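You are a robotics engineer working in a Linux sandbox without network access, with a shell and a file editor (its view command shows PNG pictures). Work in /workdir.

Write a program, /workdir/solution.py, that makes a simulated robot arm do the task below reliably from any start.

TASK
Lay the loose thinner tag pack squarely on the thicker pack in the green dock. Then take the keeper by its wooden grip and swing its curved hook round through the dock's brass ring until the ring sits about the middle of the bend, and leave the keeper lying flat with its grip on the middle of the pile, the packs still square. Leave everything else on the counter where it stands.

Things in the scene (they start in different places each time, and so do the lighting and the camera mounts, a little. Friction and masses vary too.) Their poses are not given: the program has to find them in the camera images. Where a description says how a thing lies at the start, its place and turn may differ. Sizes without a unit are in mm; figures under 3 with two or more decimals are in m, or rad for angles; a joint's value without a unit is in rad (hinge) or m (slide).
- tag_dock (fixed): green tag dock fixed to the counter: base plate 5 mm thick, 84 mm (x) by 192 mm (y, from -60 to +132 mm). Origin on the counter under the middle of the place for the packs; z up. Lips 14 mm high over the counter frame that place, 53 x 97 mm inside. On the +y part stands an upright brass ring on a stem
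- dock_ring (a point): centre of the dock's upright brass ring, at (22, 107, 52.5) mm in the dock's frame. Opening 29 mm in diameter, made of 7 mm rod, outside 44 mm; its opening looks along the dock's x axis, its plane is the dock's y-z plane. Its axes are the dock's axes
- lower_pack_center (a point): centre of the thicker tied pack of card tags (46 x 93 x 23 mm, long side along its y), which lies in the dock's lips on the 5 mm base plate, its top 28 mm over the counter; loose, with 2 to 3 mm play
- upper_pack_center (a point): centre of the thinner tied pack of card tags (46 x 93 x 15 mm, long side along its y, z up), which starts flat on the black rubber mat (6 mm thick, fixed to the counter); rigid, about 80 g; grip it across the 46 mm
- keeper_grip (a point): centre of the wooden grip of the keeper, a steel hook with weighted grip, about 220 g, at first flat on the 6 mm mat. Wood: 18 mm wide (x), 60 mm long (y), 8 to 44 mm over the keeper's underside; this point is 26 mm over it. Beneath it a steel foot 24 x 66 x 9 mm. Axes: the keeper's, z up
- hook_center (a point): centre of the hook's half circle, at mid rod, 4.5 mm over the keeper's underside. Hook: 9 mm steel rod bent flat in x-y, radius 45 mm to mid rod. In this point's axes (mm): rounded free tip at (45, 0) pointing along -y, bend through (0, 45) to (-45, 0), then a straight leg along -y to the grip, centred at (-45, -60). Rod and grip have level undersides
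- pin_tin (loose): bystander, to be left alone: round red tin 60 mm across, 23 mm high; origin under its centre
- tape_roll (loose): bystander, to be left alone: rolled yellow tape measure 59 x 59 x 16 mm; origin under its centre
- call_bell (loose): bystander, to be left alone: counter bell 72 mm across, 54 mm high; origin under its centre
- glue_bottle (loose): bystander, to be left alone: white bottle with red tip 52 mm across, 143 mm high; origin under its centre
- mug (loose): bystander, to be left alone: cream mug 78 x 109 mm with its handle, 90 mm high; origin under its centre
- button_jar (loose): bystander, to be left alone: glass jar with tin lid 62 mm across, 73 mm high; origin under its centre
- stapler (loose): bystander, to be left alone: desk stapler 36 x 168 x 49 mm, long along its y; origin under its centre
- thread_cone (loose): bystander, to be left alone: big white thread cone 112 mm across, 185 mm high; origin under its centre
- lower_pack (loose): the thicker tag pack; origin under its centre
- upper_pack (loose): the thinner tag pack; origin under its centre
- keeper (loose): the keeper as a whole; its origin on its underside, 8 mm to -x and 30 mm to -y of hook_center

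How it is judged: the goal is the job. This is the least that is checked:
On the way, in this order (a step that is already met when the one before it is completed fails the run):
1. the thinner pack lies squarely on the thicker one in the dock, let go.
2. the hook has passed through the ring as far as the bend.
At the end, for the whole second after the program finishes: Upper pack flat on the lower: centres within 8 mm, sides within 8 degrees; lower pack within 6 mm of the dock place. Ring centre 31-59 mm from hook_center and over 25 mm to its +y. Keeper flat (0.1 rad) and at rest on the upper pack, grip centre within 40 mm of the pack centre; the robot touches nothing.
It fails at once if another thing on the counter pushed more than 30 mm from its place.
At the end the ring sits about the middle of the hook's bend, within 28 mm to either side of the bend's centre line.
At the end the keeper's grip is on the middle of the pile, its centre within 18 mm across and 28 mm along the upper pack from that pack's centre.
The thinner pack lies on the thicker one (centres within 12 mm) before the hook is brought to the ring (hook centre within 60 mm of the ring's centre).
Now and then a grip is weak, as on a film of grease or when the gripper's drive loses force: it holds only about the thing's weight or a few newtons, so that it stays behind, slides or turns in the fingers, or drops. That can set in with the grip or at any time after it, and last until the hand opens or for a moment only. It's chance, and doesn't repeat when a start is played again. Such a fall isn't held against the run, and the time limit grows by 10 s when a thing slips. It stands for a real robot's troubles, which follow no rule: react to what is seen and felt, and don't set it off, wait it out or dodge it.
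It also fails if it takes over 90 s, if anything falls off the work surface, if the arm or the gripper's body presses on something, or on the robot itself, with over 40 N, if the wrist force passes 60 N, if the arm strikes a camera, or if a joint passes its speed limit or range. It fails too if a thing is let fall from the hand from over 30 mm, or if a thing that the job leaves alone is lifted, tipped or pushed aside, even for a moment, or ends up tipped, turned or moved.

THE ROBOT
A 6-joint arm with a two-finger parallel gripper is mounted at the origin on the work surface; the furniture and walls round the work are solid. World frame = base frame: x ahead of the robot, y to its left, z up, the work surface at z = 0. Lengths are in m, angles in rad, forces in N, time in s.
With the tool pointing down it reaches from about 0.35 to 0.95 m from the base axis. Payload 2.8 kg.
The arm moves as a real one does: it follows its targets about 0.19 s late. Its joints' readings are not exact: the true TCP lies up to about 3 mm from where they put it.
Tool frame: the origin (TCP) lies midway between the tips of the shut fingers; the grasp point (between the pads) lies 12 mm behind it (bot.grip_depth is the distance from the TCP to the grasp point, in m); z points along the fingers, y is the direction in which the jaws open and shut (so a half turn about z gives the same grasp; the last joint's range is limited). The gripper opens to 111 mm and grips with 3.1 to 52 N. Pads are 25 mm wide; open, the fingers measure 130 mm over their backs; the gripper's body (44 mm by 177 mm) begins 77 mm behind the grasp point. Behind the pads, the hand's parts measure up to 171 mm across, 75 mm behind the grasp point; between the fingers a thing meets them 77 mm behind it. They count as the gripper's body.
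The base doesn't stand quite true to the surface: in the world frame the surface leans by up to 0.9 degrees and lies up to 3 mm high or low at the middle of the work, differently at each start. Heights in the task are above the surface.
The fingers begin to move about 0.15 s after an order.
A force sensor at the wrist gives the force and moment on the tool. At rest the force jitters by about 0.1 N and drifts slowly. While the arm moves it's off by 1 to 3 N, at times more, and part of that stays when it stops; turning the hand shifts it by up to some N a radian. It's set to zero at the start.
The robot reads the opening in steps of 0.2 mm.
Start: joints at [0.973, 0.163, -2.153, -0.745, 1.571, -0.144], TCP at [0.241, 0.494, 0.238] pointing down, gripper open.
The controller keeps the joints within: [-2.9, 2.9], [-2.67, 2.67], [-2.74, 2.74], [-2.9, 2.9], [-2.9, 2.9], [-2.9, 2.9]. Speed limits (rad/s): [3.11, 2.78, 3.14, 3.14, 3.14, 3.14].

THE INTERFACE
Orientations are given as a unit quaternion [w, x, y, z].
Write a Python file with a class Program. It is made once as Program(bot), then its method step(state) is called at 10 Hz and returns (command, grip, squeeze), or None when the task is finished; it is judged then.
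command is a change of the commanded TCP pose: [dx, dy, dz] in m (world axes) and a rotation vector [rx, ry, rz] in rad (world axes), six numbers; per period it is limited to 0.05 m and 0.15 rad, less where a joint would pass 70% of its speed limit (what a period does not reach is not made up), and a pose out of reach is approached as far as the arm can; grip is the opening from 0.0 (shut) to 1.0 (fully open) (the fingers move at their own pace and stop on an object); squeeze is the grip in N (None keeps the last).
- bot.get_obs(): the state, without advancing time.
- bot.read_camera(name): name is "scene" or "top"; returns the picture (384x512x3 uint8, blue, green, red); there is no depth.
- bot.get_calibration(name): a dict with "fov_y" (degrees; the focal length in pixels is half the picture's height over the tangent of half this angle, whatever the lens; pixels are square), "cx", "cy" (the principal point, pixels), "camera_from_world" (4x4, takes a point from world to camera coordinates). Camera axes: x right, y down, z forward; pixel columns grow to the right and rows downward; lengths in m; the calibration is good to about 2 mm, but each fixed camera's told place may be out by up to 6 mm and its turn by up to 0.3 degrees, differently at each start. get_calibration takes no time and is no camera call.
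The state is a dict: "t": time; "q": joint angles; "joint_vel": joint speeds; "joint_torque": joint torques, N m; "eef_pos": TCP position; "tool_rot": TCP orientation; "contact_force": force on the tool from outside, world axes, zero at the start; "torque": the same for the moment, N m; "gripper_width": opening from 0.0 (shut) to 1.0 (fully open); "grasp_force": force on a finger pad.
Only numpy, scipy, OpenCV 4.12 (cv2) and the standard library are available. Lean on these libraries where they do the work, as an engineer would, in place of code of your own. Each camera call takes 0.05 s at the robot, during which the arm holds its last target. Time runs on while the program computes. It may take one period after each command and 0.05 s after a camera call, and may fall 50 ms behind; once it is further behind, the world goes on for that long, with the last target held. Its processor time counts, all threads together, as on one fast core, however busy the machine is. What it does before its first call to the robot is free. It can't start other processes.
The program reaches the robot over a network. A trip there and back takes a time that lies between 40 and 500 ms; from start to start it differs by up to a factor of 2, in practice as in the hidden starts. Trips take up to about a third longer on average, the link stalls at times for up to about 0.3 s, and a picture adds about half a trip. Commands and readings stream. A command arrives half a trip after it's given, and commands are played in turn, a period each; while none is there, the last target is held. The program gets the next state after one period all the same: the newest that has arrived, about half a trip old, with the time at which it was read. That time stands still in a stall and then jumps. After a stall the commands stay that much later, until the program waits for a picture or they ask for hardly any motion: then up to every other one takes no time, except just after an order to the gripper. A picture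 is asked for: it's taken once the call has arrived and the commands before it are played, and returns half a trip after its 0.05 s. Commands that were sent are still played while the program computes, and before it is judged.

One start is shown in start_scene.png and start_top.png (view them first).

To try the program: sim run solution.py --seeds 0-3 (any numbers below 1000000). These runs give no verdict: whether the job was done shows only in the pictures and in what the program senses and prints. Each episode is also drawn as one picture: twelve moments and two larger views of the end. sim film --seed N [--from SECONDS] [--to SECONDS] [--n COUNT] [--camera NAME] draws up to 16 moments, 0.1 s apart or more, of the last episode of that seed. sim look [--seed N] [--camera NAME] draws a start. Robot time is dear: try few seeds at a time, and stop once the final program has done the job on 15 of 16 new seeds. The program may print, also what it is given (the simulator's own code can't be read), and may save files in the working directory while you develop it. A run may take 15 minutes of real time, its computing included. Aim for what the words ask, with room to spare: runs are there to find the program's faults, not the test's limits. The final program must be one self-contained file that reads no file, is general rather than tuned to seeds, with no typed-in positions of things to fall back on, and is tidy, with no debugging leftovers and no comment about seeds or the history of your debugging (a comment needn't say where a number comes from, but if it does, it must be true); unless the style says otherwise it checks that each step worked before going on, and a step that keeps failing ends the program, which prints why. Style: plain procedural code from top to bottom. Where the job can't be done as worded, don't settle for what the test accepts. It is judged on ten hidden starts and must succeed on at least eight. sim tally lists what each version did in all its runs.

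View /workdir/start_scene.png

View /workdir/start_top.png

```bash
cd /workdir; ls -la; sim --help; sim run --help; sim look --help; sim film --help; nproc; python3 -c "import cv2,scipy,numpy;print(cv2.__version__,scipy.__version__,numpy.__version__)"
```

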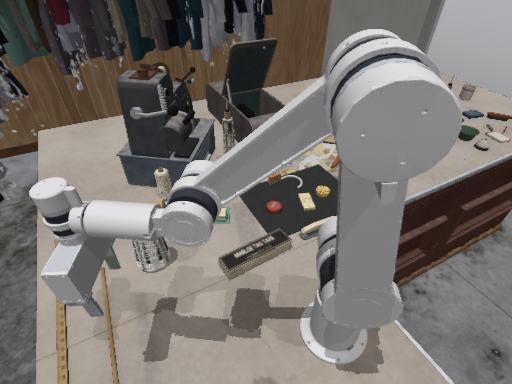

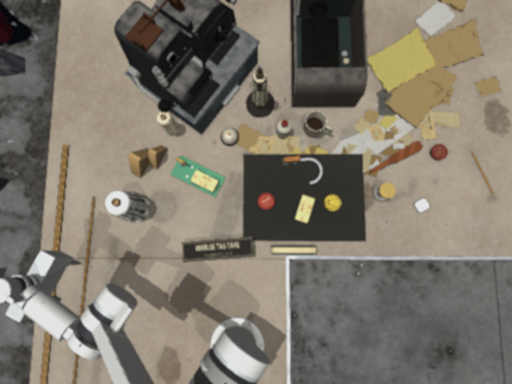

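```text
total 524
drwxr-xr-x  3 agent agent   4096 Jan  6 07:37 .
drwxr-xr-x 23 root  root    4096 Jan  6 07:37 ..
drwxr-xr-x  2 agent agent   4096 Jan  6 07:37 pics
-rw-r--r--  1 agent agent 274122 Jan  1  1970 start_scene.png
-rw-r--r--  1 agent agent 246962 Jan  1  1970 start_top.png
usage: sim [-h] {run,look,film,tally} ...

positional arguments:
  {run,look,film,tally}

options:
  -h, --help            show this help message and exit
usage: sim run [-h] [--seeds SEEDS] [--film] program

positional arguments:
  program

options:
  -h, --help     show this help message and exit
  --seeds SEEDS
  --film
usage: sim look [-h] [--seed SEED] [--camera CAMERA]

options:
  -h, --help       show this help message and exit
  --seed SEED
  --camera CAMERA
usage: sim film [-h] [--seed SEED] [--from START] [--to STOP] [--n N]
                [--camera CAMERA]

options:
  -h, --help       show this help message and exit
  --seed SEED
  --from START
  --to STOP
  --n N
  --camera CAMERA
4
4.12.0 1.16.1 2.3.5
```

```bash
cd /workdir; for s in 1 2 3 4 5 6; do sim look --seed $s --camera top; sim look --seed $s --camera scene; done; ls pics; sim tally
```

```text
picture: /workdir/pics/look_1.png
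picture: /workdir/pics/look_2.png
picture: /workdir/pics/look_3.png
picture: /workdir/pics/look_4.png
picture: /workdir/pics/look_5.png
picture: /workdir/pics/look_6.png
picture: /workdir/pics/look_7.png
picture: /workdir/pics/look_8.png
picture: /workdir/pics/look_9.png
picture: /workdir/pics/look_10.png
picture: /workdir/pics/look_11.png
picture: /workdir/pics/look_12.png
look_1.png
look_10.png
look_11.png
look_12.png
look_2.png
look_3.png
look_4.png
look_5.png
look_6.png
look_7.png
look_8.png
look_9.png
no runs yet
```

```bash
cd /workdir; python3 -c "
import cv2,numpy as np
I=[cv2.imread(f'pics/look_{i}.png') for i in range(1,13)]
print(I[0].shape)
cv2.imwrite('m1.png',np.vstack([np.hstack(I[0:6:2]),np.hstack(I[6::2])]))
cv2.imwrite('m2.png',np.vstack([np.hstack(I[1:6:2]),np.hstack(I[7::2])]))
"
```

View /workdir/m1.png

View /workdir/m2.png

```text
(384, 512, 3)
```

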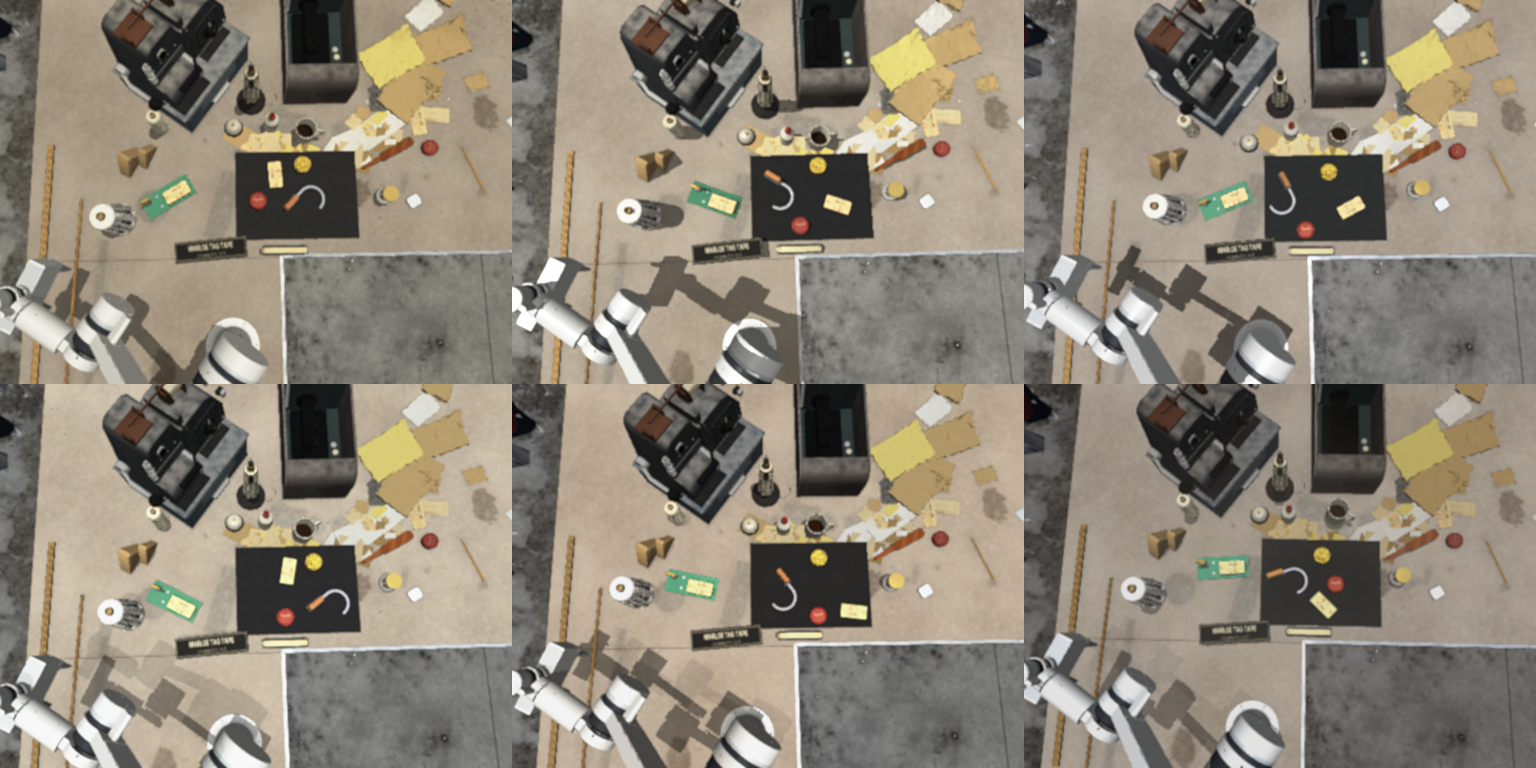

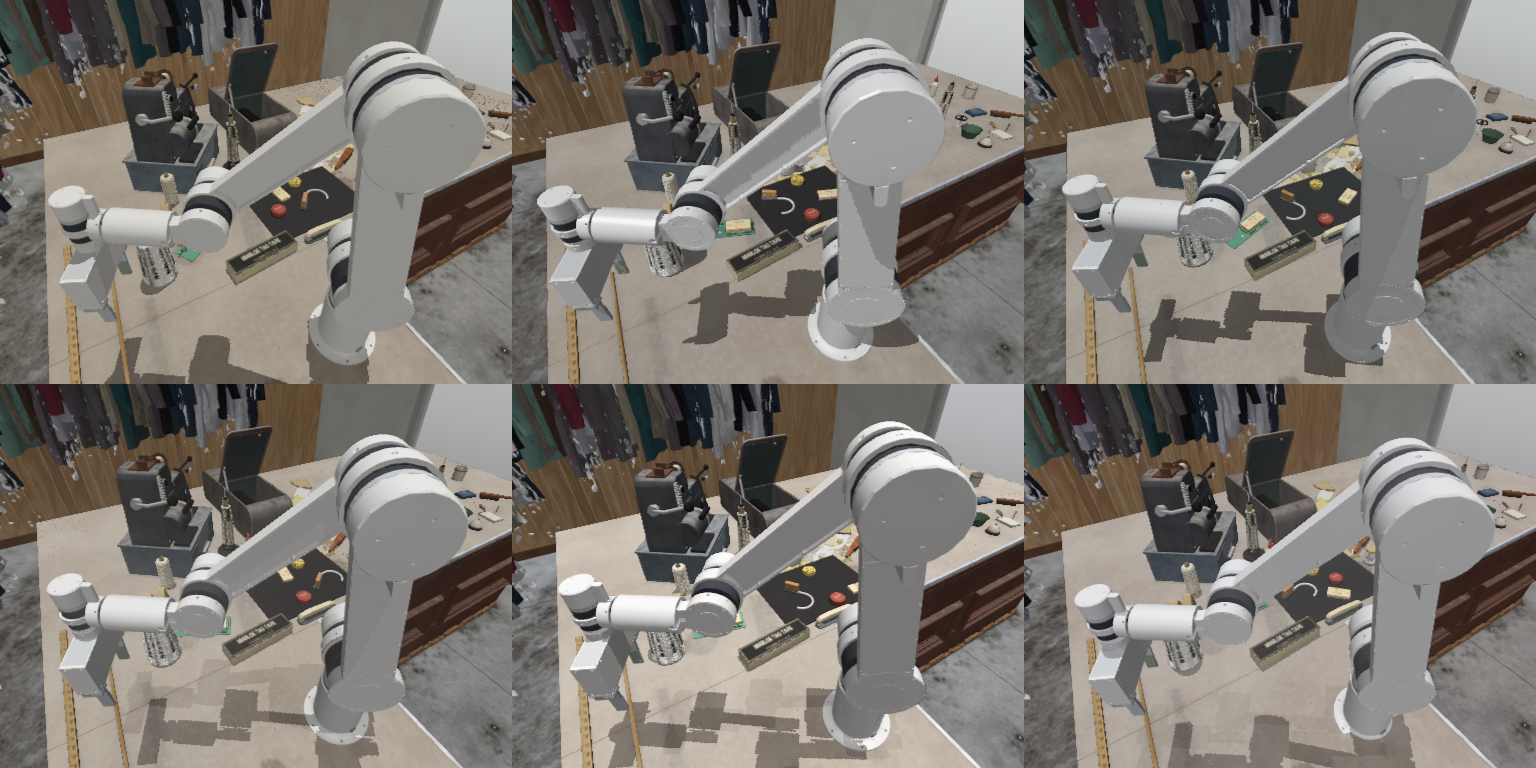

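```bash
cd /workdir; mkdir -p d; cat > probe.py <<'E'
import numpy as np, pickle, time, glob
class Program:
    def __init__(s,bot): s.bot=bot
    def step(s,st):
        b=s.bot
        d=dict(st=st,top=[b.read_camera('top') for _ in range(3)],scene=[b.read_camera('scene')],ct=b.get_calibration('top'),cs=b.get_calibration('scene'))
        n=len(glob.glob('/workdir/d/p*.pkl'))
        pickle.dump(d,open(f'/workdir/d/p{n}_{int(time.time()*1000)%100000}.pkl','wb'))
        print(st, d['ct'], d['cs'], b.grip_depth, b.get_obs()['t'])
        return None
E
time sim run probe.py --seeds 0-1; ls d
```

```text
seed 0: ran (2.1 s)
  peaks (forces smoothed over 0.04 s; joint_speed as a share of its limit): {'wrist_N': 0.02, 'joint_speed': 0.0}
  printed:
    {'t': 0.0, 'q': array([ 0.97257283,  0.16306854, -2.15377271, -0.74448239,  1.5708    ,
           -0.14447467]), 'joint_vel': array([ 1.59555557e-03, -9.30901137e-04, -4.14244335e-03, -1.96916521e-03,
           -2.87926756e-03, -2.53353984e-05]), 'joint_torque': array([-6.45627419e-02, -2.30120228e+01,  1.65583142e+01, -4.36094633e+00,
           -9.57145814e-04,  1.62929037e-03]), 'eef_pos': array([0.2408825 , 0.49396881, 0.23786777]), 'tool_rot': array([ 3.12634851e-04,  8.48038093e-01,  5.29934697e-01, -7.15985709e-04]), 'contact_force': array([0., 0., 0.]), 'torque': array([-8.48443154e-05, -1.19378662e-03,  7.22133944e-04]), 'grasp_force': 0.0, 'gripper_width': 0.9998377793799567} {'fov_y': 54.2321717009003, 'cx': 252.6754690979394, 'cy': 189.2097002364341, 'camera_from_world': array([[ 0.00261799, -0.99997763, -0.0061558 , -0.05745571],
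           [-0.98792112, -0.00163257, -0.154949  ,  0.56669987],
           [ 0.15493548,  0.0064871 , -0.98790329,  1.29245409],
           [ 0.        ,  0.        ,  0.        ,  1.        ]])} {'fov_y': 64.22057513339276, 'cx': 260.72437231832674, 'cy': 195.66053372056777, 'camera_from_world': array([[-0.52255851, -0.85210159, -0.02924871,  0.20384689],
           [-0.54314314,  0.3591386 , -0.75895651,  0.36586105],
           [ 0.65721239, -0.38071295, -0.65048407,  0.87585734],
           [ 0.        ,  0.        ,  0.        ,  1.        ]])} 0.0115 0.7167
seed 1: ran (2.14 s)
  peaks (forces smoothed over 0.04 s; joint_speed as a share of its limit): {'wrist_N': 0.02, 'joint_speed': 0.0}
  printed:
    {'t': 0.0, 'q': array([ 0.97261393,  0.16309425, -2.15382676, -0.74451548,  1.57081133,
           -0.14438297]), 'joint_vel': array([-0.00066696,  0.00058669, -0.00298231, -0.00038455,  0.00331059,
            0.00271205]), 'joint_torque': array([-2.89384855e-01, -2.26537684e+01,  1.67320542e+01, -4.37269433e+00,
           -5.76443447e-04,  3.81890139e-03]), 'eef_pos': array([0.24084918, 0.49396427, 0.23783528]), 'tool_rot': array([ 3.16888414e-04,  8.48051487e-01,  5.29913227e-01, -7.39610461e-04]), 'contact_force': array([0., 0., 0.]), 'torque': array([0.01383667, 0.00922391, 0.00521381]), 'grasp_force': 0.0, 'gripper_width': 0.9998377793799567} {'fov_y': 54.2321717009003, 'cx': 252.6754690979394, 'cy': 189.2097002364341, 'camera_from_world': array([[-0.0190975 , -0.99980388,  0.00524351, -0.06303161],
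           [-0.99276642,  0.0183408 , -0.11865265,  0.53574849],
           [ 0.11853321, -0.00747155, -0.99292198,  1.30446246],
           [ 0.        ,  0.        ,  0.        ,  1.        ]])} {'fov_y': 64.22057513339276, 'cx': 260.72437231832674, 'cy': 195.66053372056777, 'camera_from_world': array([[-0.48669114, -0.87357219,  0.00183332,  0.23088635],
           [-0.56954866,  0.31571858, -0.75890454,  0.38598707],
           [ 0.66237909, -0.37039628, -0.6511993 ,  0.86964951],
           [ 0.        ,  0.        ,  0.        ,  1.        ]])} 0.0115 0.7833
2 run
p0_47813.pkl
p1_48637.pkl

real	0m6.589s
user	0m0.029s
sys	0m0.007s
```

```bash
cd /workdir; sed -i '/print(st/d' probe.py; sed -i 's/range(3)/range(2)/' probe.py; sim run probe.py --seeds 2-11 | grep -c ran; ls d; python3 -c "
import cv2,numpy as np,pickle,glob
fs=sorted(glob.glob('d/p*.pkl'),key=lambda f:int(f[3:].split('_')[0]))
T=[]
for f in fs:
    d=pickle.load(open(f,'rb'))
    a,b=d['top'][:2]
    M=d['ct']['camera_from_world'];M2=d['cs']['camera_from_world']
    print(f,np.std(a.astype(float)-b)/1.41,np.linalg.inv(M)[:3,3].round(3),np.linalg.inv(M2)[:3,3].round(3))
    T.append(cv2.resize(a[135:255,125:385],None,fx=5,fy=5,interpolation=cv2.INTER_CUBIC))
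cv2.imwrite('m1.png',np.vstack(T[:3]))
"
```

View /workdir/m1.png

```text
10
p0_47813.pkl
p10_74271.pkl
p11_75427.pkl
p1_48637.pkl
p2_62254.pkl
p3_62653.pkl
p4_62931.pkl
p5_63636.pkl
p6_68645.pkl
p7_70541.pkl
p8_70621.pkl
p9_70781.pkl
d/p0_47813.pkl 0.5375878976506514 [ 0.376 -0.063  1.359] [-0.244  0.402  0.859]
d/p1_48637.pkl 0.5232261172065596 [ 0.36  -0.065  1.364] [-0.27   0.376  0.853]
d/p2_62254.pkl 0.5297532203784207 [ 0.34  -0.078  1.375] [-0.278  0.391  0.847]
d/p3_62653.pkl 0.5299054464614524 [ 0.342 -0.086  1.385] [-0.278  0.374  0.857]
d/p4_62931.pkl 0.5351586447240696 [ 0.373 -0.062  1.358] [-0.252  0.407  0.88 ]
d/p5_63636.pkl 0.5489198367800948 [ 0.336 -0.084  1.383] [-0.263  0.4    0.853]
d/p6_68645.pkl 0.5467134699138163 [ 0.358 -0.088  1.389] [-0.243  0.408  0.884]
d/p7_70541.pkl 0.5346398099443602 [ 0.342 -0.058  1.376] [-0.281  0.403  0.87 ]
d/p8_70621.pkl 0.5452948192794913 [ 0.347 -0.063  1.382] [-0.266  0.42   0.852]
d/p9_70781.pkl 0.5651783361758246 [ 0.351 -0.072  1.354] [-0.29   0.379  0.845]
d/p10_74271.pkl 0.5137177683752459 [ 0.363 -0.077  1.391] [-0.275  0.399  0.858]
d/p11_75427.pkl 0.5375933074056694 [ 0.329 -0.061  1.351] [-0.288  0.411  0.858]
```

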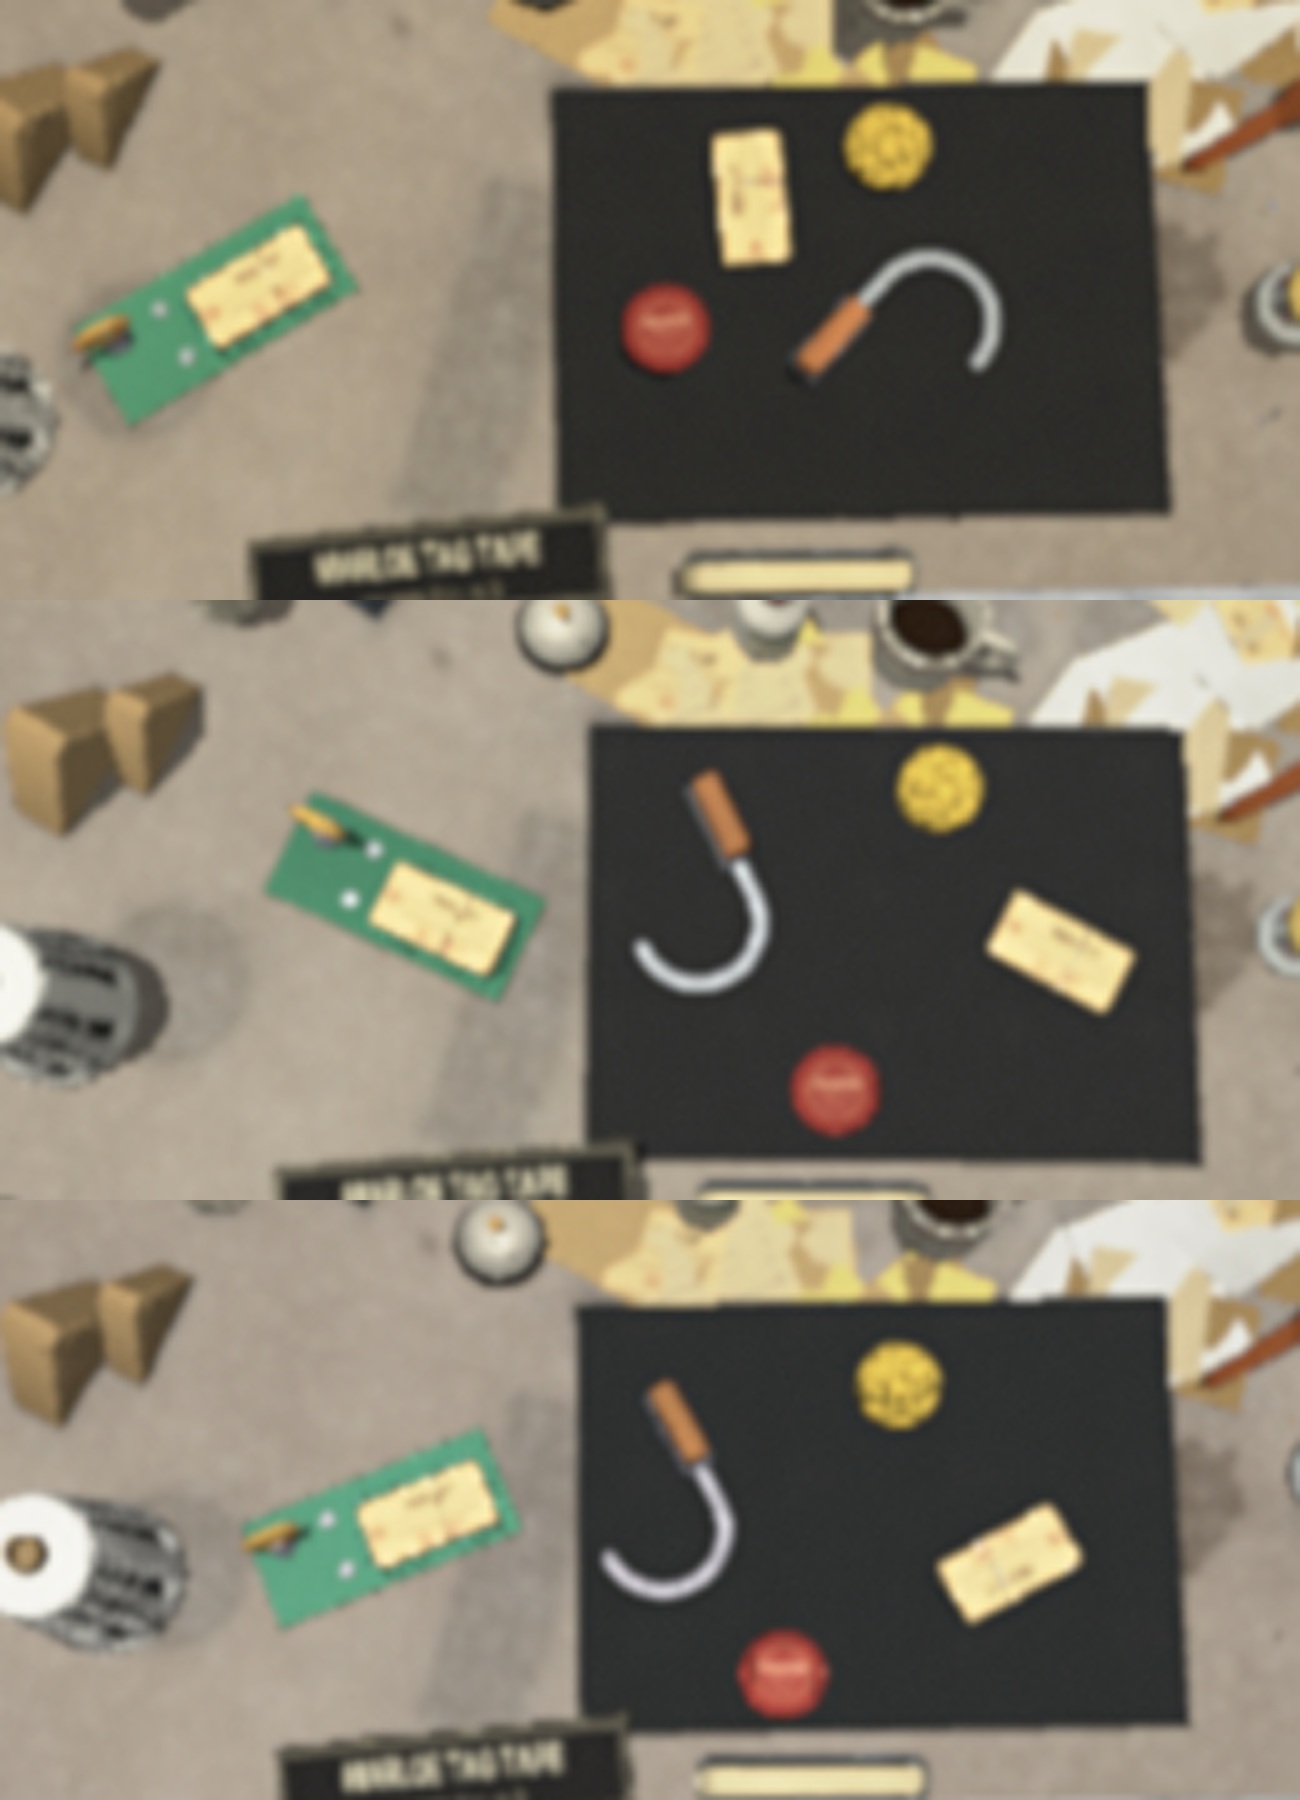

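```bash
cd /workdir; cat > t0.py <<'E'
import cv2,numpy as np,pickle,glob
fs=sorted(glob.glob('d/p*.pkl'),key=lambda f:int(f[3:].split('_')[0]))
T=[]
for f in fs:
    d=pickle.load(open(f,'rb')); c=d['ct']; im=d['top'][0]
    F=192/np.tan(np.radians(c['fov_y'])/2); K=np.array([[F,0,c['cx']],[0,F,c['cy']],[0,0,1]])
    P=K@c['camera_from_world'][:3]
    s=.002
    A=np.array([[0,-s,.9],[-s,0,.5],[0,0,.006],[0,0,1]])
    r=cv2.warpPerspective(im,P@A,(520,330),flags=cv2.INTER_CUBIC|cv2.WARP_INVERSE_MAP)
    for k in range(0,520,50): r[::4,k]=255
    for k in range(0,330,50): r[k,::4]=255
    T.append(r)
cv2.imwrite('m1.png',np.vstack([np.hstack(T[i:i+3]) for i in range(0,12,3)]))
d=pickle.load(open(fs[0],'rb'));im=d['top'][0]
np.set_printoptions(linewidth=200)
for n,(x,y) in dict(mat=(900,450),wood=(835,335),hook=(935,258),pack=(770,220),tape=(890,150),tin=(665,350),green=(140,385),counter=(400,150),ring=(100,330)).items(): print(n,im[135+y//5,125+x//5])
print(im[200,230:243].T)
E
python3 t0.py
```

View /workdir/m1.png

```text
mat [42 45 46]
wood [ 82 134 207]
hook [169 174 171]
pack [158 228 245]
tape [ 79 190 226]
tin [ 65  81 171]
green [112 151  88]
counter [134 155 170]
ring [ 77 133 164]
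[[121 121 121 122 113  84  52  41  40  41  41  40  42]
 [139 137 139 140 131  97  58  45  43  44  44  43  45]
 [149 148 150 152 141 104  62  46  44  44  44  44  45]]
```

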